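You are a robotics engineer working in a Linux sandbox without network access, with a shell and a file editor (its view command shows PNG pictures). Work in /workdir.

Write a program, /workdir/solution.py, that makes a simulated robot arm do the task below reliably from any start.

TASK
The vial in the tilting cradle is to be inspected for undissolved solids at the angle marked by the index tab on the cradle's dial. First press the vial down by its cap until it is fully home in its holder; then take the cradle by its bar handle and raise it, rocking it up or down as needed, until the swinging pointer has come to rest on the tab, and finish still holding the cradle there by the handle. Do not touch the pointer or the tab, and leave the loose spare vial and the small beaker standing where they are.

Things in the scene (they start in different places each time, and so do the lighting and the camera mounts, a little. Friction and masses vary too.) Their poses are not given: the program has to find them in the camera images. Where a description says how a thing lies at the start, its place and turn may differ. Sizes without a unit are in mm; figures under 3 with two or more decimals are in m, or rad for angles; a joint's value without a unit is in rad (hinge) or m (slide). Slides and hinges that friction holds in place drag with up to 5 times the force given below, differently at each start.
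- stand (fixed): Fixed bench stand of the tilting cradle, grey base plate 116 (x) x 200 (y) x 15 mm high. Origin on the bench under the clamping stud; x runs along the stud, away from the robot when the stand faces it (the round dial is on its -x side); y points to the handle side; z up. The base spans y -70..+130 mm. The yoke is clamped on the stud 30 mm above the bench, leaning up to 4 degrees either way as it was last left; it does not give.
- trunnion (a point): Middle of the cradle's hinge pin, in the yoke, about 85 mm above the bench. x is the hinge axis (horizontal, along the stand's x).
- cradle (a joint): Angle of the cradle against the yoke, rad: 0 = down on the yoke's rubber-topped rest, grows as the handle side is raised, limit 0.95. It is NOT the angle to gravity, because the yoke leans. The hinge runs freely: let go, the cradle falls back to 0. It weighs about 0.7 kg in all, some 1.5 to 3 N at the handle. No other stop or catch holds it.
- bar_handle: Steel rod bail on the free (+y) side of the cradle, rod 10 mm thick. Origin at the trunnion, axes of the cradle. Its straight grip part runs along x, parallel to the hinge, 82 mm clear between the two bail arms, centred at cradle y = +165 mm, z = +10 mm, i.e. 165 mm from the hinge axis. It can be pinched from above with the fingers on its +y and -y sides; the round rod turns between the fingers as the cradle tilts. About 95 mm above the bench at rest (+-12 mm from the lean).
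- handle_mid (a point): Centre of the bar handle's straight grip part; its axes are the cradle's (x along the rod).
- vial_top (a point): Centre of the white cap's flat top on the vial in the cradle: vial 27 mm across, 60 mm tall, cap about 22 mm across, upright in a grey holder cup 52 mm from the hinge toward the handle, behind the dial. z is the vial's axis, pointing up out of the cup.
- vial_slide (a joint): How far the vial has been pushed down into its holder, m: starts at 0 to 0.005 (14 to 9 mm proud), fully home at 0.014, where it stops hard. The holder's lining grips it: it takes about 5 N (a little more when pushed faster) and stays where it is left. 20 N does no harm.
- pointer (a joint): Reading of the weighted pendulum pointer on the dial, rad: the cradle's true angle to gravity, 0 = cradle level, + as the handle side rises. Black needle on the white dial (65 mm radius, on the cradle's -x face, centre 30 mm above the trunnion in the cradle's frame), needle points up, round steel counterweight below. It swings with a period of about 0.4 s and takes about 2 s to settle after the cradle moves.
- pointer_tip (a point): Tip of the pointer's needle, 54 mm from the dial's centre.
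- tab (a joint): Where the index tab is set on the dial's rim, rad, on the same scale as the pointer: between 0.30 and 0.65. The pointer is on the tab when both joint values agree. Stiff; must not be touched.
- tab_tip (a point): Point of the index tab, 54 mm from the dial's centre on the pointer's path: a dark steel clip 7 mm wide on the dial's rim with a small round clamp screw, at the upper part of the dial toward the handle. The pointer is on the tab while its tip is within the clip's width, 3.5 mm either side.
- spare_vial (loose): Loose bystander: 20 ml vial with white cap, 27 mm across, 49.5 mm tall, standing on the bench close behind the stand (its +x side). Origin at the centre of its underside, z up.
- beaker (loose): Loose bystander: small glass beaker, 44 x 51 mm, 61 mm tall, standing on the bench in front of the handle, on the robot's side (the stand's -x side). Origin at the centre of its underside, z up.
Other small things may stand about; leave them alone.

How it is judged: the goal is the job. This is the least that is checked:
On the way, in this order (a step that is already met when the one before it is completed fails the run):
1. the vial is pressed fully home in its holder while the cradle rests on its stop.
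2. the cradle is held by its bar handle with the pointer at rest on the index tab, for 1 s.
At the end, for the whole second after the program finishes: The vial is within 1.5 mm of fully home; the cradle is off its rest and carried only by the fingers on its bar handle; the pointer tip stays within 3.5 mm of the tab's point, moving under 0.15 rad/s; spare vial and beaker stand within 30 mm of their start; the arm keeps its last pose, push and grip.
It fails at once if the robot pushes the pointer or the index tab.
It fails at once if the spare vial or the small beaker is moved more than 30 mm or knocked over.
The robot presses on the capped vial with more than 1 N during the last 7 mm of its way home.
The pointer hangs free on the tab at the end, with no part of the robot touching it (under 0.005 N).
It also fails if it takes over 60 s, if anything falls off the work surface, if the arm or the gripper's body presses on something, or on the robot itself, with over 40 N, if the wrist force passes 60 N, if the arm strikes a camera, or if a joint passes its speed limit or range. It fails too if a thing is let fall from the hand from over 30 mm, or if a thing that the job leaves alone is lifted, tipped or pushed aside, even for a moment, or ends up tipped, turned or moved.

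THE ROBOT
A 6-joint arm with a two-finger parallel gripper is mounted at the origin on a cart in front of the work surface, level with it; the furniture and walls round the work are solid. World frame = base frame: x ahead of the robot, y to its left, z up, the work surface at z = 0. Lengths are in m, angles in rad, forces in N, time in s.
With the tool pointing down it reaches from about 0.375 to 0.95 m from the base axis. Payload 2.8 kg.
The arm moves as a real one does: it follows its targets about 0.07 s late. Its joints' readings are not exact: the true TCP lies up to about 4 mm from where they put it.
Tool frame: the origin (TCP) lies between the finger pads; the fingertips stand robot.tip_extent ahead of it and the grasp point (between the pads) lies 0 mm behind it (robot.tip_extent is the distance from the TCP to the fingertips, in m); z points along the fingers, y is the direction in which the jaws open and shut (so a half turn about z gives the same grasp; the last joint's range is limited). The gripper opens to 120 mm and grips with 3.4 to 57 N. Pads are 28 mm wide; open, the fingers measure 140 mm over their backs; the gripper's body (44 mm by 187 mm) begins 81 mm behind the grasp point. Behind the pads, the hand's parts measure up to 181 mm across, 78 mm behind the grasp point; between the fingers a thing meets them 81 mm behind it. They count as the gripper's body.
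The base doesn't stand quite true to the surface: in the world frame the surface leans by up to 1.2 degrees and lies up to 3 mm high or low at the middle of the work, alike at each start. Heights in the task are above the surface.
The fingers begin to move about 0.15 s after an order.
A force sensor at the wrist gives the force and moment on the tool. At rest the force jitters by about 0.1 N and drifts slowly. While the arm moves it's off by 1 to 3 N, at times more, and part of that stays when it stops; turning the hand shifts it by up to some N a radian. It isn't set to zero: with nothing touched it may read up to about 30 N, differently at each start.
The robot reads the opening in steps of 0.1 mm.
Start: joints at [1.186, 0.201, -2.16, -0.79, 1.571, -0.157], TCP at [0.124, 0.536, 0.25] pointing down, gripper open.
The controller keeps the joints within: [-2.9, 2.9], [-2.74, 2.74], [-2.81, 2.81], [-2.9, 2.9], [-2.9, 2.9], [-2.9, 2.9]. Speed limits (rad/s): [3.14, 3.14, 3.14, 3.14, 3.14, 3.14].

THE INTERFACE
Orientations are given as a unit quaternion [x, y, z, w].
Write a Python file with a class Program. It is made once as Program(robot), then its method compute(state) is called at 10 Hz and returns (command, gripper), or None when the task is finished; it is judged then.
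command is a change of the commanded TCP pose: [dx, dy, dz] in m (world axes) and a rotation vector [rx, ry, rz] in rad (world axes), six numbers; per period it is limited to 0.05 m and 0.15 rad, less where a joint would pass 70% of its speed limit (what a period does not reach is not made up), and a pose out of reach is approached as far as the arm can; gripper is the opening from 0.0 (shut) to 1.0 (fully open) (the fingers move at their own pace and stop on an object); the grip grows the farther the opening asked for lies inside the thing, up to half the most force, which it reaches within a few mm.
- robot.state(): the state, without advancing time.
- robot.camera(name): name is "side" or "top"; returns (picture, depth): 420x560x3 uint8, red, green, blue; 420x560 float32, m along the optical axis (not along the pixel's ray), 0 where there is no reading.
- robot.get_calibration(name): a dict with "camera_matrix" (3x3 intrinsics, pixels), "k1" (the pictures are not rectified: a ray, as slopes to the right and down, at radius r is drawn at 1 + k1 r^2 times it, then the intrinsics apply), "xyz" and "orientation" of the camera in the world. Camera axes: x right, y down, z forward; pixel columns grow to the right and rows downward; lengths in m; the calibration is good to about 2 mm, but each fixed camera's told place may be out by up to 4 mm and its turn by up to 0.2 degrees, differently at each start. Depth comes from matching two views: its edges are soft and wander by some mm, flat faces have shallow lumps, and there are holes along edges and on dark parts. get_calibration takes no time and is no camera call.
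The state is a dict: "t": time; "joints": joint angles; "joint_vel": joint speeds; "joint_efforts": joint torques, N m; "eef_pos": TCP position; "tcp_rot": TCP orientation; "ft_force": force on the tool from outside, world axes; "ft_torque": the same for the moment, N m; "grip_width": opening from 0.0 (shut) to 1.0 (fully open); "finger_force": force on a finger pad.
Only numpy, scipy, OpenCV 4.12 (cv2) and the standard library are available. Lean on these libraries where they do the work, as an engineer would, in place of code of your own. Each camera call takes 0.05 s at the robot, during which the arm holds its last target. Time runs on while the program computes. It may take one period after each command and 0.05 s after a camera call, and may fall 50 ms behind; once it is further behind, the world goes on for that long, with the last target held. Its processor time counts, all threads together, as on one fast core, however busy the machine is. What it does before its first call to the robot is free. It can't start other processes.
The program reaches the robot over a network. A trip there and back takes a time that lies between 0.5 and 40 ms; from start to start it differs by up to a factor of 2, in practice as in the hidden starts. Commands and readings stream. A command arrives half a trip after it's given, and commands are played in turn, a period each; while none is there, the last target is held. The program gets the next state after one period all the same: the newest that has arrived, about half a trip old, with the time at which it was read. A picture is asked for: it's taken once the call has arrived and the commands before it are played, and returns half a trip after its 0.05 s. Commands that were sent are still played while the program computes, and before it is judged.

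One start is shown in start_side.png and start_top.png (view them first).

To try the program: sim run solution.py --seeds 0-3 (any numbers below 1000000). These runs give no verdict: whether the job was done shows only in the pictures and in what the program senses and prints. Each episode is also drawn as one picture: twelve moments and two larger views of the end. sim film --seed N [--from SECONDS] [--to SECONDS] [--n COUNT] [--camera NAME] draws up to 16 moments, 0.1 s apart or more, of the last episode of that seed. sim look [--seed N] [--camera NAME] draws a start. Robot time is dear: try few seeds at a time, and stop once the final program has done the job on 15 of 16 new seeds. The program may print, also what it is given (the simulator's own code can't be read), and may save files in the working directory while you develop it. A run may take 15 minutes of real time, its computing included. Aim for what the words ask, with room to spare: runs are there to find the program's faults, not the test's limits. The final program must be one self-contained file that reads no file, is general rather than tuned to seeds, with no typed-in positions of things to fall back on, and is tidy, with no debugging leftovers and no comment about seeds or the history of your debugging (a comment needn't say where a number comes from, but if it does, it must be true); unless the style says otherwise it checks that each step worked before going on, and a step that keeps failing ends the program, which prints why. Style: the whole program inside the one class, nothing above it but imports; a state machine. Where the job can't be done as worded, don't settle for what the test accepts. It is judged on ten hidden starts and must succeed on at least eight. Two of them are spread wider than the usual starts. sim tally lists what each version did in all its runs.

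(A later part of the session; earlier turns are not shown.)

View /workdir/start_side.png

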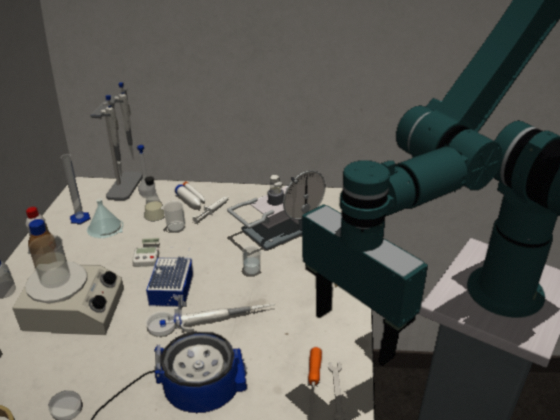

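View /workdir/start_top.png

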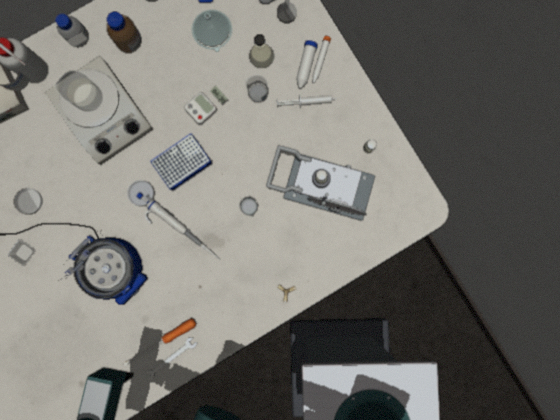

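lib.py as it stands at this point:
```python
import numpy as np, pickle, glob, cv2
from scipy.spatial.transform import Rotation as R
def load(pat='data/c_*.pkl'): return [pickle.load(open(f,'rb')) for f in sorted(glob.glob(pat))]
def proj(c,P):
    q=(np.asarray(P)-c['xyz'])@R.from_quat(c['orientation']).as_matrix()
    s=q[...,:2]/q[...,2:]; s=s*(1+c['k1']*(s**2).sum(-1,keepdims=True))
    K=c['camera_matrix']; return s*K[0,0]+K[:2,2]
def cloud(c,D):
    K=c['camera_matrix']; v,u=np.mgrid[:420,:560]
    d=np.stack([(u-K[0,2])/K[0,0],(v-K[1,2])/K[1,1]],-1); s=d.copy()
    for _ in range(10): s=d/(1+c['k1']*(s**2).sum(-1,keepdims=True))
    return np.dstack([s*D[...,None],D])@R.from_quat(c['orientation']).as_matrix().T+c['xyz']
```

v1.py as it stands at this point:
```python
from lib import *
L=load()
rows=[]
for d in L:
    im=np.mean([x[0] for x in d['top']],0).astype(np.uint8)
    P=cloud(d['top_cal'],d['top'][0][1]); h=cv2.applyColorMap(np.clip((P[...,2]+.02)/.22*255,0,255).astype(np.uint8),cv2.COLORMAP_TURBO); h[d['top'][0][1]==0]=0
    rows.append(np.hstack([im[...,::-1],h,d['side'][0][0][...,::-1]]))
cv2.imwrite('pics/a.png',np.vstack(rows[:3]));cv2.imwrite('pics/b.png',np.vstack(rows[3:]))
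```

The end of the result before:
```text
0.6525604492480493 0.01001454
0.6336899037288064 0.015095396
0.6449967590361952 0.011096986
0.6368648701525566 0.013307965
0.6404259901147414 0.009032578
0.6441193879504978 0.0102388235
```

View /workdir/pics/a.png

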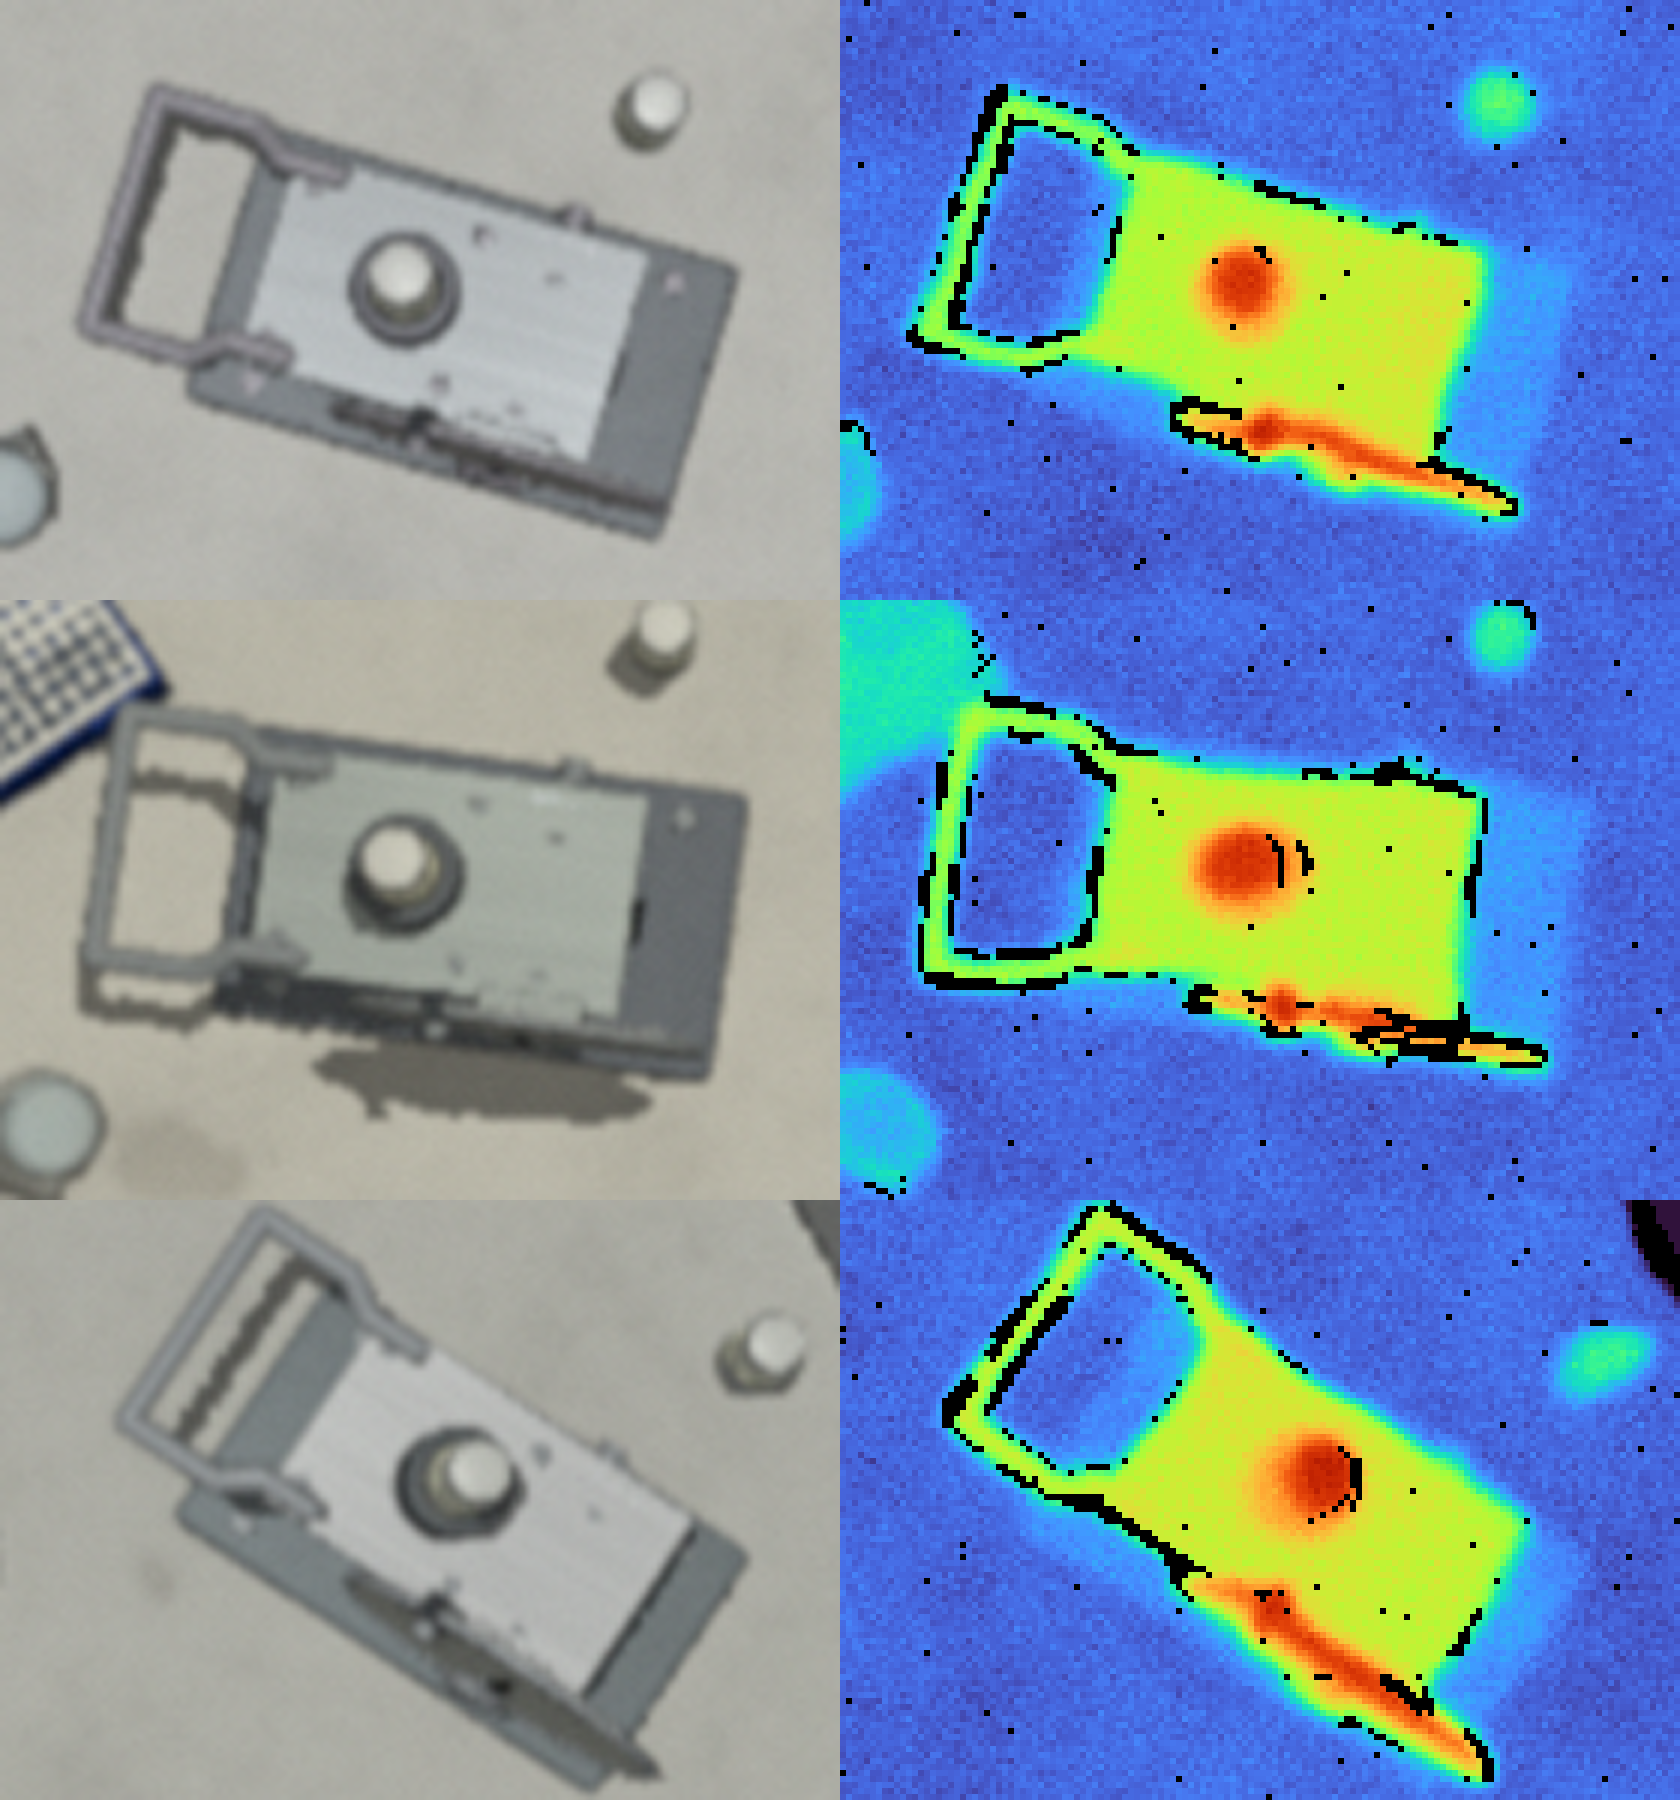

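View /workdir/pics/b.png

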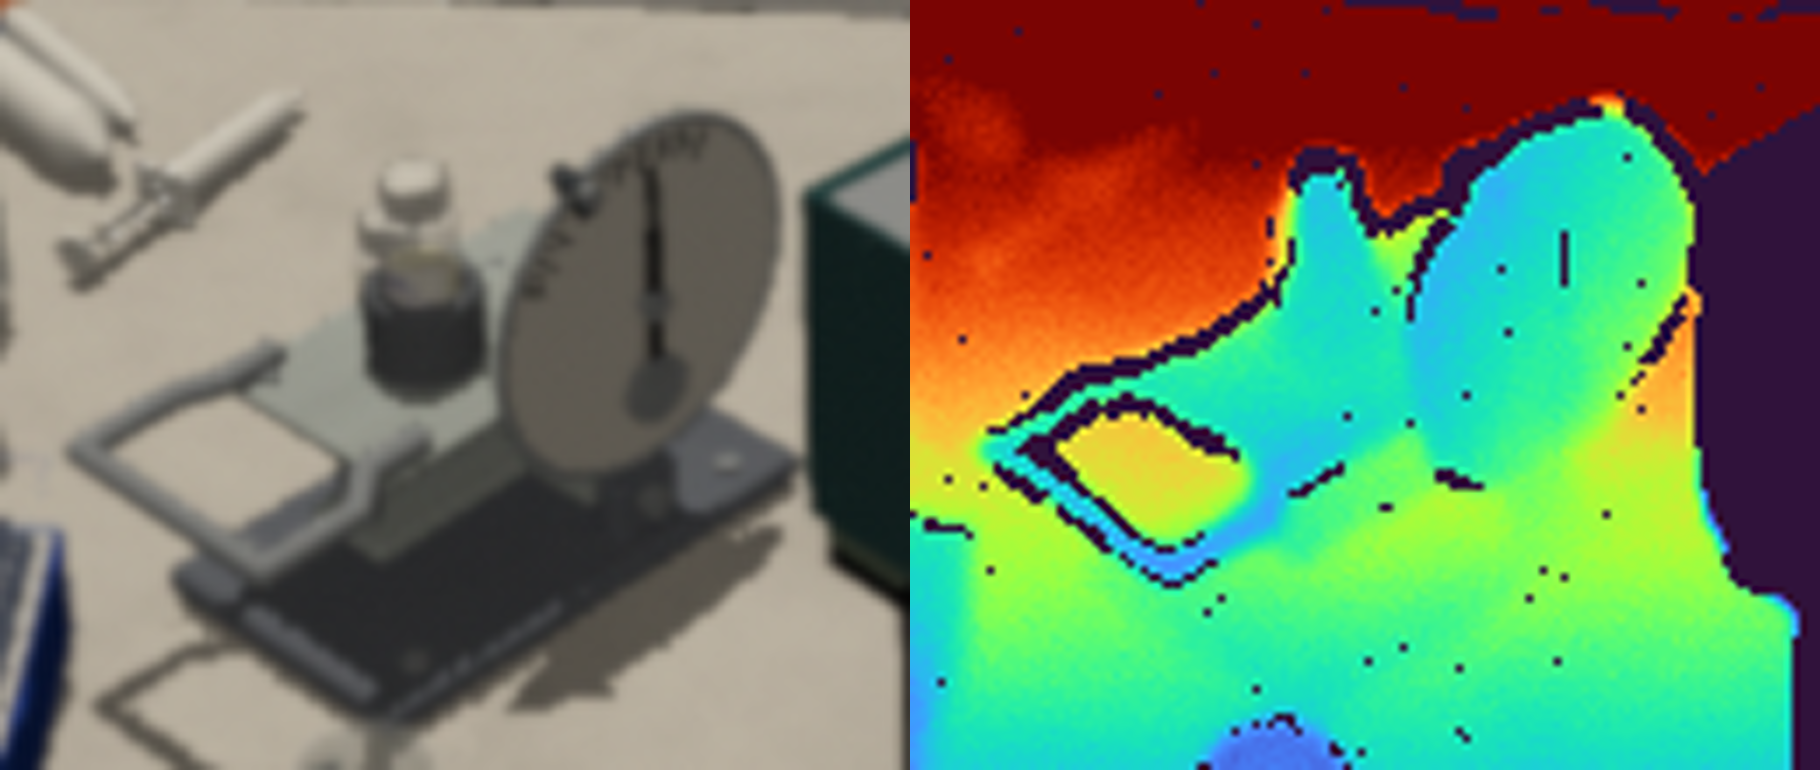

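```bash
cd /workdir; cat > v3.py <<'E'
from lib import *
from scipy import ndimage as ni
L=load()
cs=[(310,182),(250,185),(355,188),(340,178),(320,210),(272,207)]
rows=[];rows2=[]
for d,(u,v) in zip(L,cs):
    c=d['top_cal']
    Ds=np.array([x[1] for x in d['top']]); n=(Ds>0).sum(0); D=Ds.sum(0)/np.maximum(n,1)
    P=cloud(c,D); ok=(n>0)
    m=ok&(abs(P[...,2])<.025)&(P[...,0]>.25)
    for t in (.01,.005,.003,.003):
        A=np.c_[P[m][:,:2],np.ones(m.sum())]; w=np.linalg.lstsq(A,P[m][:,2],rcond=None)[0]
        H=P[...,2]-P[...,:2]@w[:2]-w[2]; m=ok&(abs(H)<t)&(P[...,0]>.25)
    lab,_=ni.label(ok&(H>.14)); 
    best=min(range(1,_+1),key=lambda i:np.linalg.norm(np.array(ni.center_of_mass(lab==i))-(v,u)))
    cap=P[lab==best].mean(0); top=np.percentile(H[lab==best],80)
    lab,_=ni.label(ok&(H>.075)); mm=lab==lab[v,u]
    pl=mm&(H>.085)&(H<.12)
    pl=ni.binary_erosion(pl,iterations=3)
    rect=cv2.minAreaRect((P[pl][:,:2]*1000).astype(np.float32)); a=np.radians((rect[2]+45)%90-45)
    ex=np.array([np.cos(a),np.sin(a),0]);ey=np.array([-np.sin(a),np.cos(a),0])
    q=P[pl]-cap; A=np.c_[q@ex,q@ey+.052,np.ones(len(q))]; k=np.linalg.lstsq(A,H[pl],rcond=None)[0]
    print(w.round(4),cap.round(4),round(top,4),np.degrees(a).round(1),k.round(4),rect[1])
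    X,Y=np.meshgrid(np.arange(80,-80,-.333)/1000,np.arange(200,-80,-.333)/1000,indexing='ij')
    G=cap*[1,1,0]+X[...,None]*ex+(Y[...,None]-.052)*ey; G[...,2]=k[2]+k[1]*Y+G[...,:2]@w[:2]+w[2]
    uv=proj(c,G).astype(np.float32); im=np.mean([x[0] for x in d['top']],0).astype(np.uint8)[...,::-1]
    o=cv2.remap(im,uv[...,0],uv[...,1],cv2.INTER_CUBIC)
    for y in range(200,-80,-20): cv2.putText(o,str(y),((200-y)*3-10,470),0,.4,(0,0,255)); o[:12,(200-y)*3]=(0,0,255);o[440:455,(200-y)*3]=(0,0,255)
    for x in range(80,-80,-20): cv2.putText(o,str(x),(0,(80-x)*3),0,.4,(0,0,255)); o[(80-x)*3,:15]=(0,0,255)
    rows.append(o)
cv2.imwrite('pics/a.png',np.vstack([np.hstack(rows[i:i+2]) for i in (0,2,4)]))
E
python3 v3.py
```

View /workdir/pics/a.png

```text
[ 0.0078 -0.0072  0.0039] [0.5573 0.152  0.1615] 0.1619 -18.0 [ 0.0069 -0.0767  0.0967] (119.5705337524414, 68.58186340332031)
[ 0.0082 -0.002   0.0034] [0.5463 0.2726 0.1639] 0.1643 -7.7 [ 0.0088 -0.0206  0.0947] (116.03057861328125, 68.77635955810547)
[ 0.0082 -0.0053  0.0023] [0.5644 0.0428 0.1652] 0.1686 -35.0 [0.0378 0.0514 0.0952] (124.33399200439453, 71.18805694580078)
[ 0.0103 -0.0039  0.0009] [0.5662 0.0766 0.1641] 0.1665 -27.2 [-0.0102  0.0083  0.0947] (122.85946655273438, 72.31163024902344)
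[ 0.0082 -0.005   0.0012] [0.502  0.1175 0.1607] 0.164 -7.7 [-0.0091 -0.0484  0.0946] (118.58912658691406, 70.99231719970703)
[ 0.0074 -0.0051  0.0017] [0.5302 0.2201 0.1612] 0.1651 -18.1 [0.0164 0.0147 0.0938] (124.24615478515625, 69.3427963256836)
```

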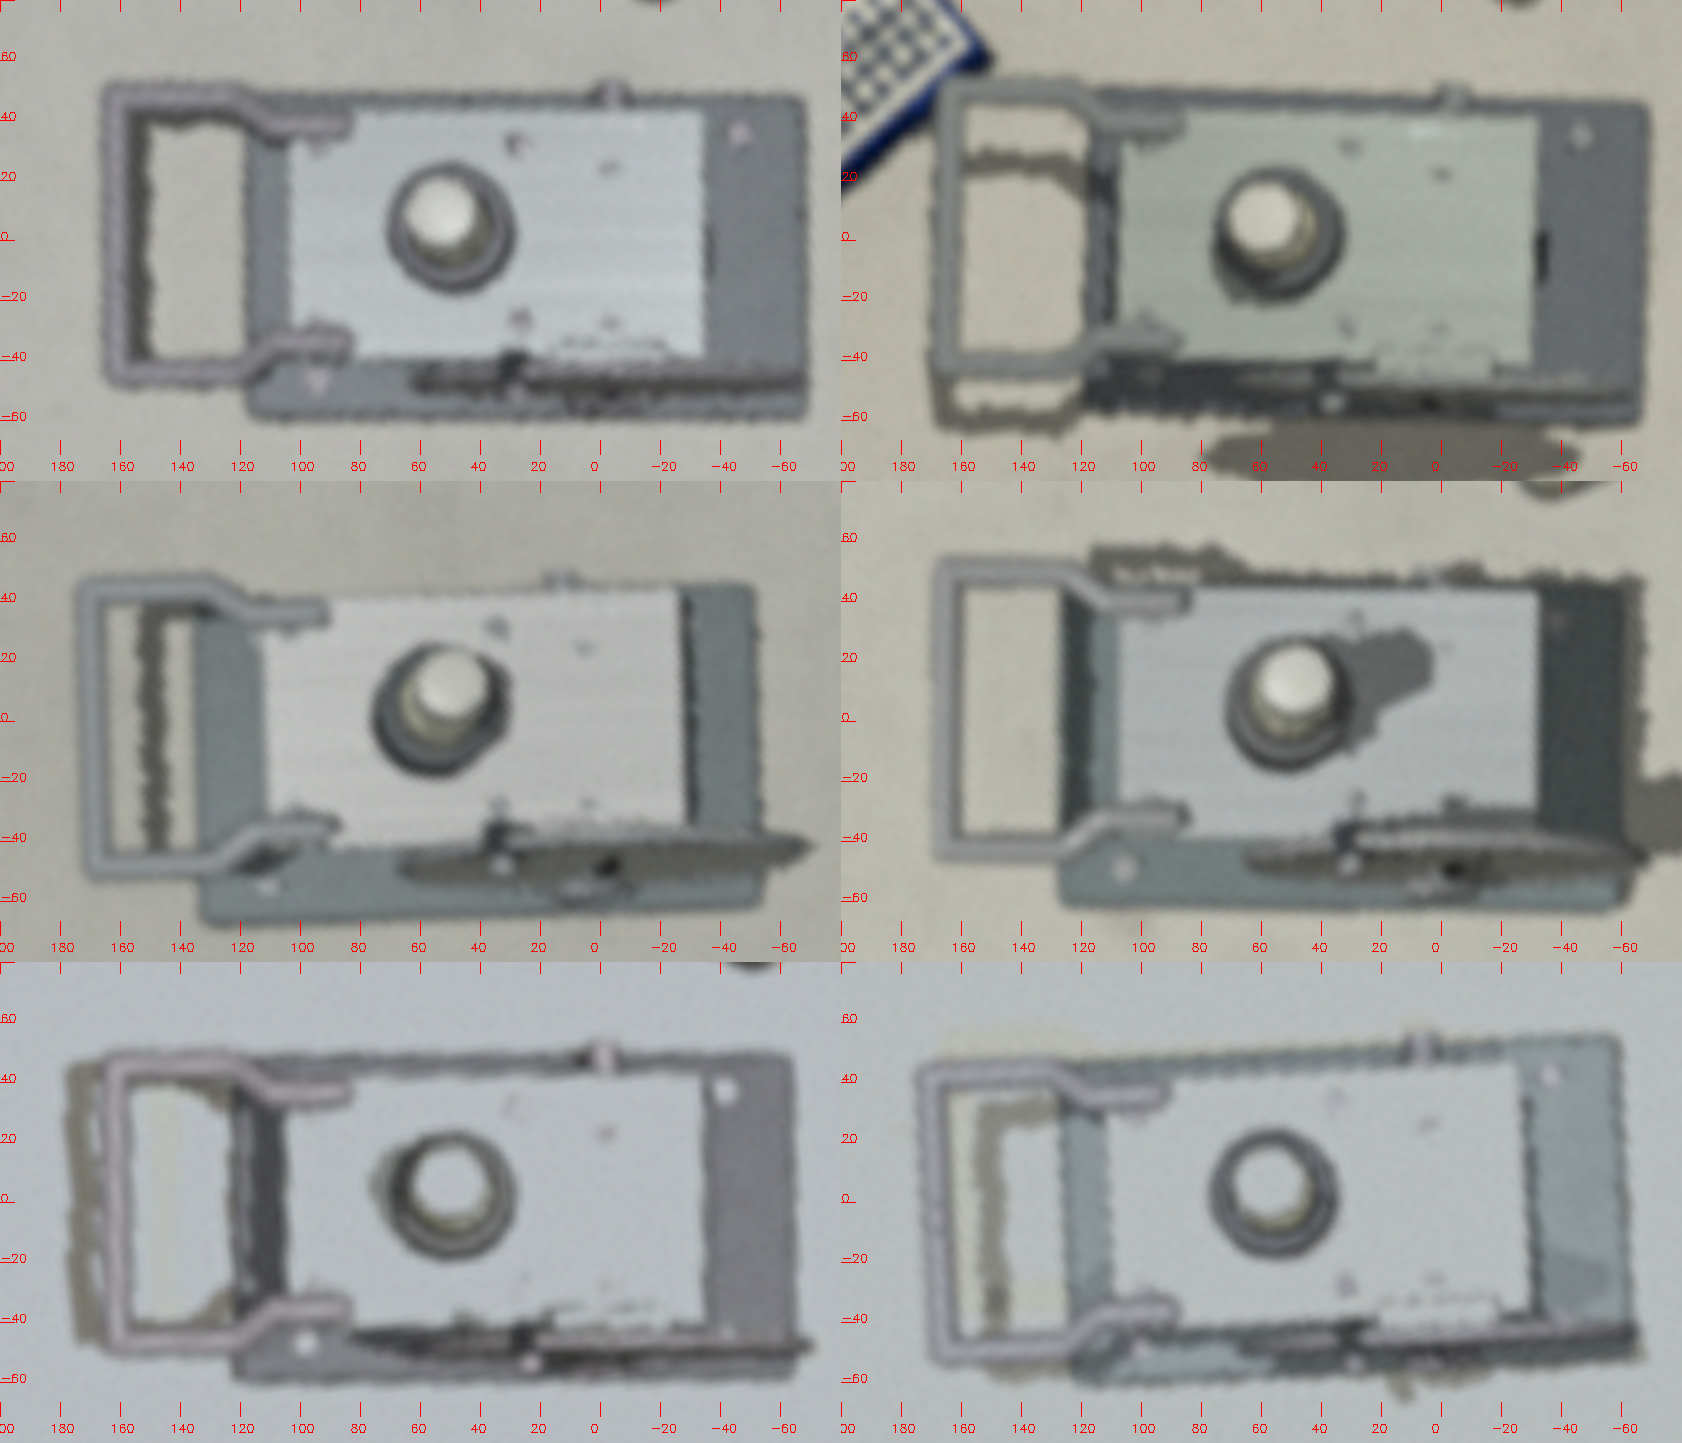

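```bash
cd /workdir; cat > base.py <<'E'
import cv2
import numpy as np
from scipy import ndimage, optimize
from scipy.spatial.transform import Rotation


class Base:
    HINGE_HEIGHT = 0.085
    PLATE_X, PLATE_Y, PLATE_Z = 0.042, (-0.032, 0.108), 0.010
    HANDLE = np.array([0.0, 0.165, 0.010])
    BAIL_X, ROD_RADIUS = 0.046, 0.005
    VIAL_Y, CAP_RADIUS = 0.052, 0.011
    DIAL = np.array([-0.049, 0.0, 0.030])
    DIAL_RADIUS = 0.065

    def shoot(self, name, count):
        """Mean grey picture and mean depth (NaN where there is none) of several frames."""
        frames = [self.robot.camera(name) for _ in range(count)]
        grey = np.mean([f[0] for f in frames], axis=(0, 3), dtype=np.float32)
        depths = np.array([f[1] for f in frames])
        seen = (depths > 0).sum(axis=0)
        return grey, np.where(seen > 0, depths.sum(axis=0) / np.maximum(seen, 1), np.nan)

    def project(self, name, points):
        cal = self.cal[name]
        local = (points - cal["xyz"]) @ Rotation.from_quat(cal["orientation"]).as_matrix()
        ray = local[..., :2] / local[..., 2:]
        ray = ray * (1 + cal["k1"] * (ray ** 2).sum(axis=-1, keepdims=True))
        return ray * np.diag(cal["camera_matrix"])[:2] + cal["camera_matrix"][:2, 2]

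    def sample(self, name, picture, points):
        pixels = self.project(name, points)
        return ndimage.map_coordinates(picture, [pixels[..., 1], pixels[..., 0]], order=1, mode="nearest")

    def cloud(self, name, depth):
        cal = self.cal[name]
        rows, cols = np.nonzero(np.isfinite(depth))
        pixels = np.column_stack([cols, rows]).astype(float)[:, None]
        rays = cv2.undistortPoints(pixels, cal["camera_matrix"], np.array([cal["k1"], 0, 0, 0]))[:, 0]
        local = np.column_stack([rays, np.ones(len(rays))]) * depth[rows, cols, None]
        return Rotation.from_quat(cal["orientation"]).apply(local) + cal["xyz"]

    @staticmethod
    def fit_plane(points, bands):
        keep = np.ones(len(points), bool)
        design = np.column_stack([points[:, :2], np.ones(len(points))])
        for band in bands:
            plane = np.linalg.lstsq(design[keep], points[keep, 2], rcond=None)[0]
            keep = np.abs(design @ plane - points[:, 2]) < band
        return plane

    def height_template(self, x, y):
        height = np.zeros_like(x)
        height[(abs(x) < self.PLATE_X) & (y > self.PLATE_Y[0]) & (y < self.PLATE_Y[1])] = 0.095
        bail = (abs(x) < self.BAIL_X + 0.005) & (y > self.PLATE_Y[1]) & (y < self.HANDLE[1] + 0.005)
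        height[bail & ((abs(x) > self.BAIL_X - 0.005) | (y > self.HANDLE[1] - 0.005))] = 0.095
        height[np.hypot(x, y - self.VIAL_Y) < 0.015] = 0.16
        dial = (abs(x - self.DIAL[0]) < 0.004) & (abs(y) < self.DIAL_RADIUS)
        height[dial] = 0.105 + np.sqrt(self.DIAL_RADIUS ** 2 - y[dial] ** 2)
        return height

    def match_cradle(self, xy, heights):
        cell, half, middle, floor = 0.004, 36, 0.055, 0.05
        corner = xy.min(axis=0) - half * cell
        index = np.round((xy - corner) / cell).astype(int)
        relief = np.full(index.max(axis=0) + half, floor, np.float32)
        np.maximum.at(relief, tuple(index.T), heights)
        relief = cv2.GaussianBlur(np.minimum(relief, 0.2) - floor, (0, 0), 1.0)
        gx, gy = np.mgrid[-half:half + 1, -half:half + 1] * cell
        best = (-1.0, None, None)
        for yaw in np.radians(np.arange(-180, 180, 4)):
            c, s = np.cos(yaw), np.sin(yaw)
            model = self.height_template(c * gx + s * gy, c * gy - s * gx + middle)
            model = cv2.GaussianBlur(np.maximum(model - floor, 0).astype(np.float32), (0, 0), 1.0)
            scores = cv2.matchTemplate(relief + 0.002, model + 0.002, cv2.TM_CCORR_NORMED)
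            _, score, _, (col, row) = cv2.minMaxLoc(scores)
            if score > best[0]:
                best = (score, corner + (np.array([row, col]) + half) * cell - middle * np.array([-s, c]), yaw)
        return best

    def frame(self, yaw, lean):
        return (self.level * Rotation.from_euler("ZX", [yaw, lean])).as_matrix()

    def outline(self):
        x, (y0, y1), yh, r, xb = self.PLATE_X, self.PLATE_Y, self.HANDLE[1], self.ROD_RADIUS, self.BAIL_X
        edges = [((-0.03, y0), (0.038, y0)), ((-0.025, y1), (0.025, y1)), ((x, 0.01), (x, 0.075)), ((-x, 0.045), (-x, 0.075))]
        for side in (-r, r):
            edges += [((-0.038, yh + side), (0.038, yh + side))]
            edges += [((arm + side, 0.128), (arm + side, 0.158)) for arm in (-xb, xb)]
        edges = np.pad(np.array(edges), ((0, 0), (0, 0), (0, 1)), constant_values=self.PLATE_Z)
        along = edges[:, 1] - edges[:, 0]
        length = np.linalg.norm(along, axis=1)
        return np.linspace(edges[:, 0], edges[:, 1], 16), np.cross(along / length[:, None], [0, 0, 1]), length / length.sum()

    def locate_cradle(self, grey, depth):
        points = self.cloud("top", depth)
        reach = np.hypot(points[:, 0], points[:, 1])
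        points = points[(reach > 0.3) & (reach < 0.95)]
        bench = self.fit_plane(points[abs(points[:, 2]) < 0.025][::7], (0.01, 0.005, 0.003, 0.003))
        self.level = Rotation.align_vectors([[-bench[0], -bench[1], 1.0]], [[0, 0, 1.0]])[0]
        heights = points[:, 2] - points[:, :2] @ bench[:2] - bench[2]
        above = (heights > 0.05) & (heights < 0.22)
        score, xy, yaw = self.match_cradle(points[above, :2], heights[above])
        hinge = np.append(xy, xy @ bench[:2] + bench[2] + self.HINGE_HEIGHT)
        local = (points[above] - hinge) @ self.frame(yaw, 0.0)
        x, y = local[:, 0], local[:, 1]
        plate = (x > -0.028) & (x < 0.033) & (y > -0.022) & (y < 0.098) & (np.hypot(x, y - self.VIAL_Y) > 0.032)
        _, slope, offset = self.fit_plane(local[plate], (0.005, 0.003, 0.003))
        lean = np.arctan(slope)
        hinge[2] += offset - self.PLATE_Z
        spots, normals, weights = self.outline()
        sides = np.stack([spots + 0.0015 * normals, spots - 0.0015 * normals])
        light = np.log(grey + 10)

        def misfit(p):
            world = hinge + [p[0], p[1], 0] + (sides - [0, 0.08, 0]) @ self.frame(yaw + p[2] / 0.08, lean).T + self.frame(yaw, lean) @ [0, 0.08, 0]
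            a, b = self.sample("top", light, world)
            return -weights @ np.sqrt(np.abs((a - b).mean(axis=0)))

        p = optimize.brute(misfit, [(-0.006, 0.006)] * 3, Ns=9, finish=None)
        p = optimize.minimize(misfit, p, method="Nelder-Mead", options={"initial_simplex": p + 0.001 * np.eye(4, 3), "xatol": 5e-5}).x
        self.axes = self.frame(yaw + p[2] / 0.08, lean)
        self.hinge = hinge + [p[0], p[1], 0] + (self.frame(yaw, lean) - self.axes) @ [0, 0.08, 0]
        self.yaw, self.lean = yaw + p[2] / 0.08, lean
        local = (points[above] - self.hinge) @ self.axes
        cap = np.hypot(local[:, 0], local[:, 1] - self.VIAL_Y) < 0.006
        self.cap_z = np.median(local[cap, 2])
        print('loc', round(score,3), self.hinge.round(4), np.degrees([self.yaw, lean]).round(2), 'p', (p*1000).round(1), 'off', round(offset,4), 'cap', round(self.cap_z,4), round(misfit(p),3))
E
cat > v4.py <<'E'
from lib import *
from base import Base
import time
class Fake:
    def __init__(s,d): s.d=d; s.i=0
    def camera(s,n): s.i+=1; return s.d[n][s.i%len(s.d[n])]
rows=[]
for d in load():
    b=Base(); b.robot=Fake(d); b.cal={n:d[n+'_cal'] for n in ('top','side')}
    t=time.process_time(); g,D=b.shoot('top',4); b.locate_cradle(g,D); print(time.process_time()-t)
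    X,Y=np.meshgrid(np.arange(80,-80,-1/3)/1000,np.arange(200,-80,-1/3)/1000,indexing='ij')
    o=b.sample('top',g,np.dstack([X,Y,0*X+.01])@b.axes.T+b.hinge); o=cv2.cvtColor(o.astype(np.uint8),cv2.COLOR_GRAY2BGR)
    for p in b.outline()[0].reshape(-1,3): cv2.circle(o,(round((.2-p[1])*3000),round((.08-p[0])*3000)),1,(0,0,255))
    cv2.circle(o,(148*3,240),2,(0,0,255));cv2.circle(o,(600,240+147),2,(0,0,255))
    rows.append(o)
cv2.imwrite('pics/a.png',np.vstack([np.hstack(rows[i:i+2]) for i in (0,2,4)]))
E
python3 v4.py
```

View /workdir/pics/a.png

```text
loc 0.97 [0.5421 0.0989 0.0938] [-18.26  -4.76] p [ 1.4 -2.1 -3.2] off 0.0113 cap 0.0796 -0.465
0.62415324
loc 0.965 [0.5394 0.2209 0.0917] [-9.19 -1.69] p [ 1.5 -4.4 -1.7] off 0.0093 cap 0.0822 -0.462
0.6247957499999999
loc 0.97 [0.538  0.0037 0.0919] [-33.82   2.79] p [-1.6  1.8  3. ] off 0.0102 cap 0.0827 -0.406
0.63214522
loc 0.977 [0.5439 0.0293 0.0909] [-28.23   0.06] p [-1.4 -1.4 -0.3] off 0.0095 cap 0.0835 -0.475
0.58345658
loc 0.971 [0.4937 0.0623 0.0891] [-9.09 -3.38] p [ 1.4 -1.5 -1.5] off 0.0091 cap 0.084 -0.406
0.6303645899999997
loc 0.973 [0.5185 0.1729 0.0881] [-16.44   0.43] p [ 3.   0.3 -0.6] off 0.0086 cap 0.0814 -0.398
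0.6196710300000001
```

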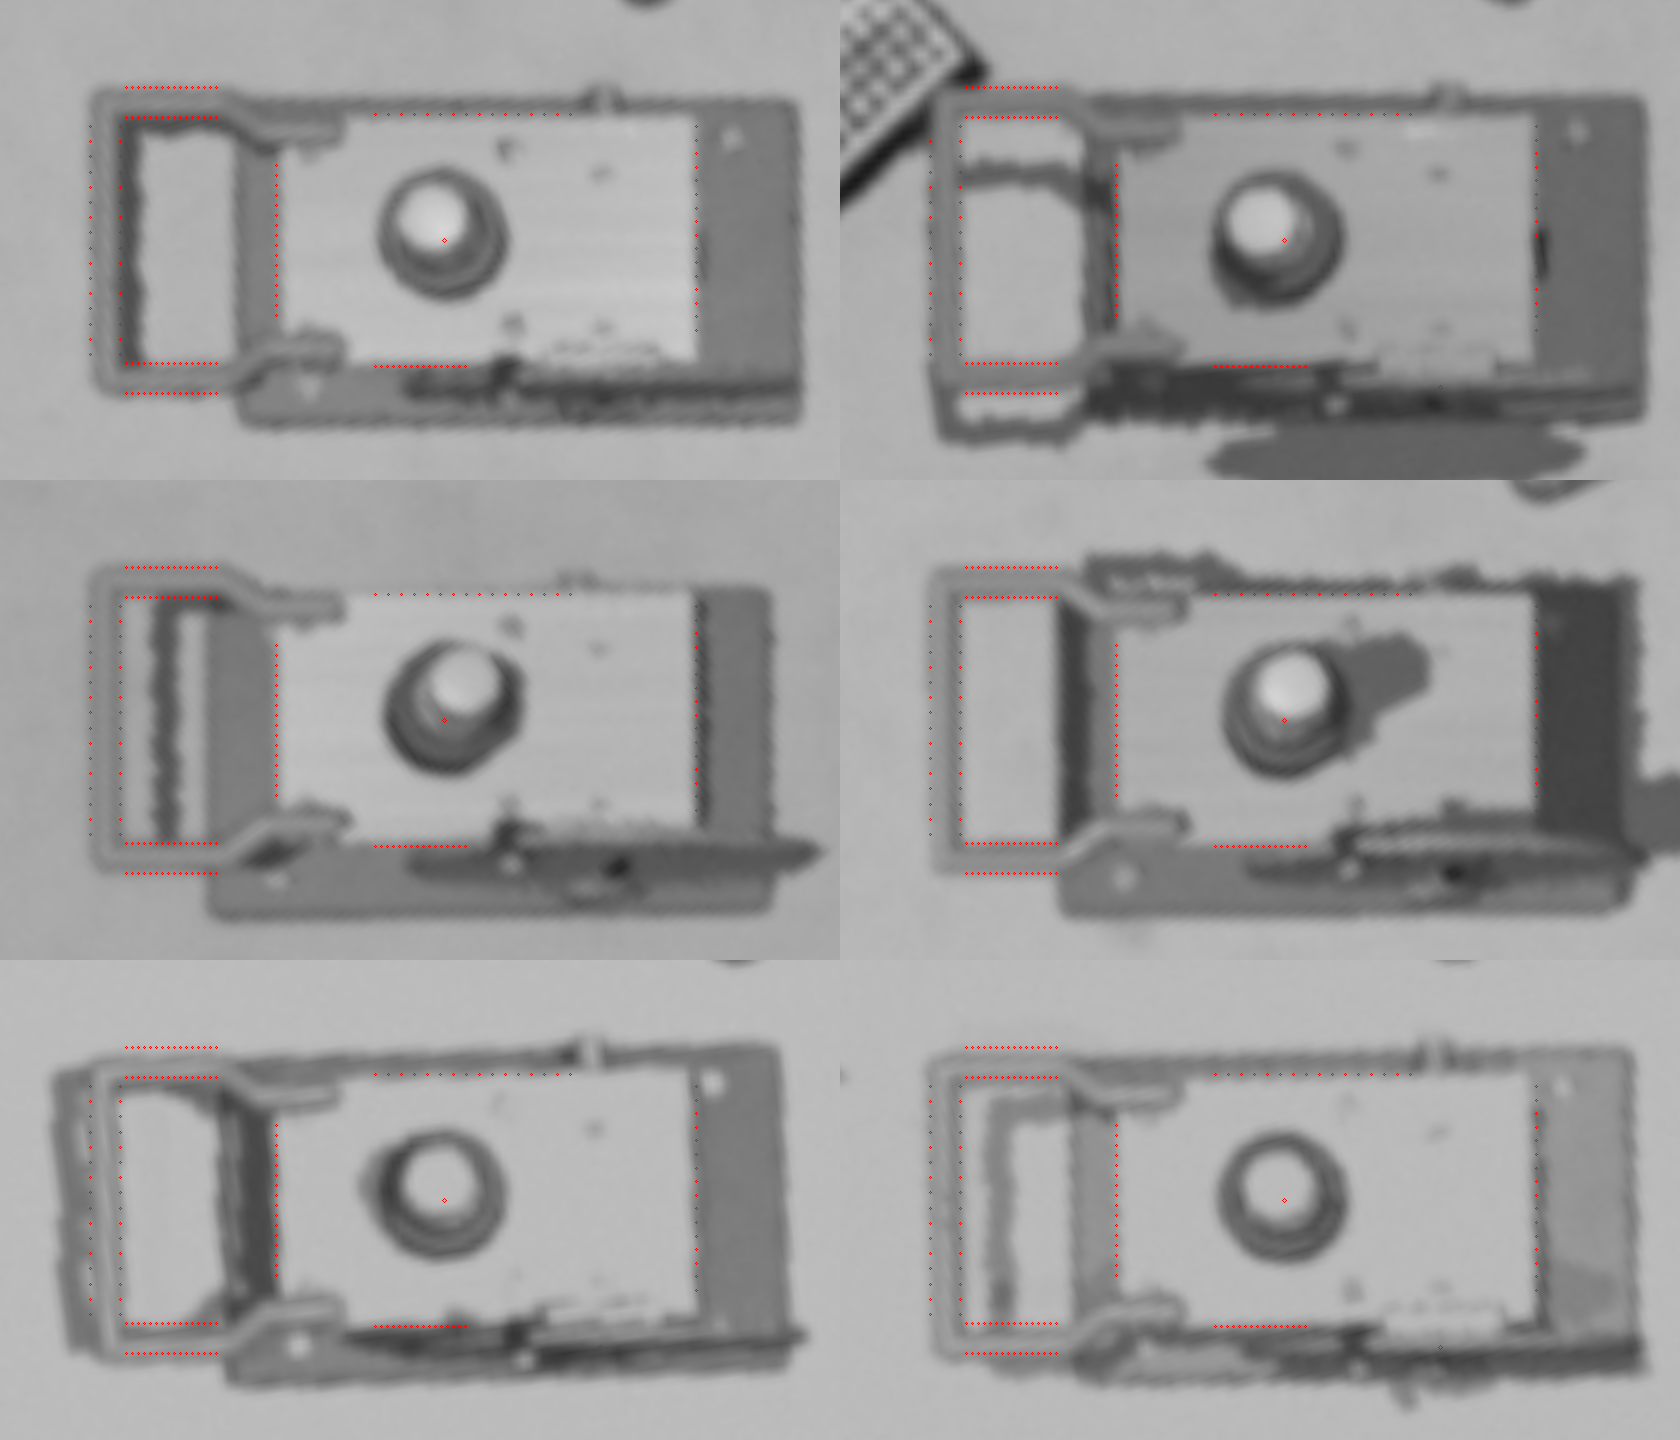

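```bash
cd /workdir; python3 - <<'E'
s=open('base.py').read()
a=s.index('    def outline'); b=s.index('    def locate_cradle')
s=s[:a]+'''    def outline(self):
        """Spots on the edges of the plate and the bail, with normals toward their lighter side."""
        x, (y0, y1), yh = self.PLATE_X, self.PLATE_Y, self.HANDLE[1]
        edges = [((0.038, y0), (-0.03, y0)), ((-0.025, y1), (0.025, y1)),
                 ((x, 0.076), (x, -0.028)), ((-x, 0.04), (-x, 0.076))]
        for r in (-self.ROD_RADIUS, self.ROD_RADIUS):
            rods = [((0.038, yh + r), (-0.038, yh + r))]
            rods += [((arm + r, 0.128), (arm + r, 0.158)) for arm in (-self.BAIL_X, self.BAIL_X)]
            edges += rods if r > 0 else [rod[::-1] for rod in rods]
        spots, normals = [], []
        for start, end in np.pad(np.array(edges), ((0, 0), (0, 0), (0, 1)), constant_values=self.PLATE_Z):
            length = np.linalg.norm(end - start)
            count = int(length / 0.002)
            spots += list(np.linspace(start, end, count))
            normals += [np.cross(end - start, [0, 0, 1]) / length] * count
        return np.array(spots), np.array(normals)

    def snap_to_outline(self, grey, span):
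        spots, normals = self.outline()
        offsets = np.arange(-span - 0.001, span + 0.0011, 0.00025)
        profiles = self.sample("top", grey, self.to_world(spots[:, None] + offsets[:, None] * normals[:, None]))
        rise = ndimage.gaussian_filter1d(profiles, 4, axis=1, order=1, mode="nearest")
        peak = rise.argmax(axis=1)
        found = (rise.max(axis=1) > 0.4) & (abs(offsets[peak]) < span)
        design = np.column_stack([normals[:, :2], np.cross(spots, normals)[:, 2]])[found]
        fit = optimize.least_squares(lambda p: design @ p - offsets[peak[found]], np.zeros(3), loss="cauchy", f_scale=0.0007)
        self.hinge = self.to_world(np.append(fit.x[:2], 0.0))
        self.yaw += fit.x[2]
        return np.sum(abs(fit.fun) < 0.0015) / len(spots)

    def to_world(self, local, angle=None):
        return self.hinge + local @ self.frame(self.yaw, self.lean if angle is None else angle).T

'''+s[b:]
a=s.index('        spots, normals, weights'); b=s.index('        local = (points[above] - self.hinge)')
s=s[:a]+'''        self.hinge, self.yaw, self.lean = hinge, yaw, lean
        for span in (0.007, 0.004, 0.003):
            share = self.snap_to_outline(grey, span)
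        self.axes = self.frame(self.yaw, lean)
'''+s[b:]
s=s.replace("'p', (p*1000).round(1),","'share',round(share,2),").replace(", round(misfit(p),3))",")")
open('base.py','w').write(s)
E
python3 v4.py
```

View /workdir/pics/a.png

```text
loc 0.97 [0.5417 0.0992 0.0939] [-18.4   -4.76] share 0.67 off 0.0113 cap 0.0795
0.60069247
loc 0.965 [0.5391 0.2211 0.0918] [-9.3  -1.69] share 0.94 off 0.0093 cap 0.082
0.5717421
loc 0.97 [0.5381 0.0038 0.0919] [-34.29   2.79] share 0.83 off 0.0102 cap 0.083
0.57353393
loc 0.977 [0.5439 0.0295 0.0909] [-27.99   0.06] share 0.93 off 0.0095 cap 0.0835
0.57337448
loc 0.971 [0.4952 0.062  0.0892] [-7.13 -3.38] share 0.69 off 0.0091 cap 0.0837
0.5693957699999999
loc 0.973 [0.5185 0.1732 0.0882] [-15.89   0.43] share 0.82 off 0.0086 cap 0.0814
0.5728503700000003
```

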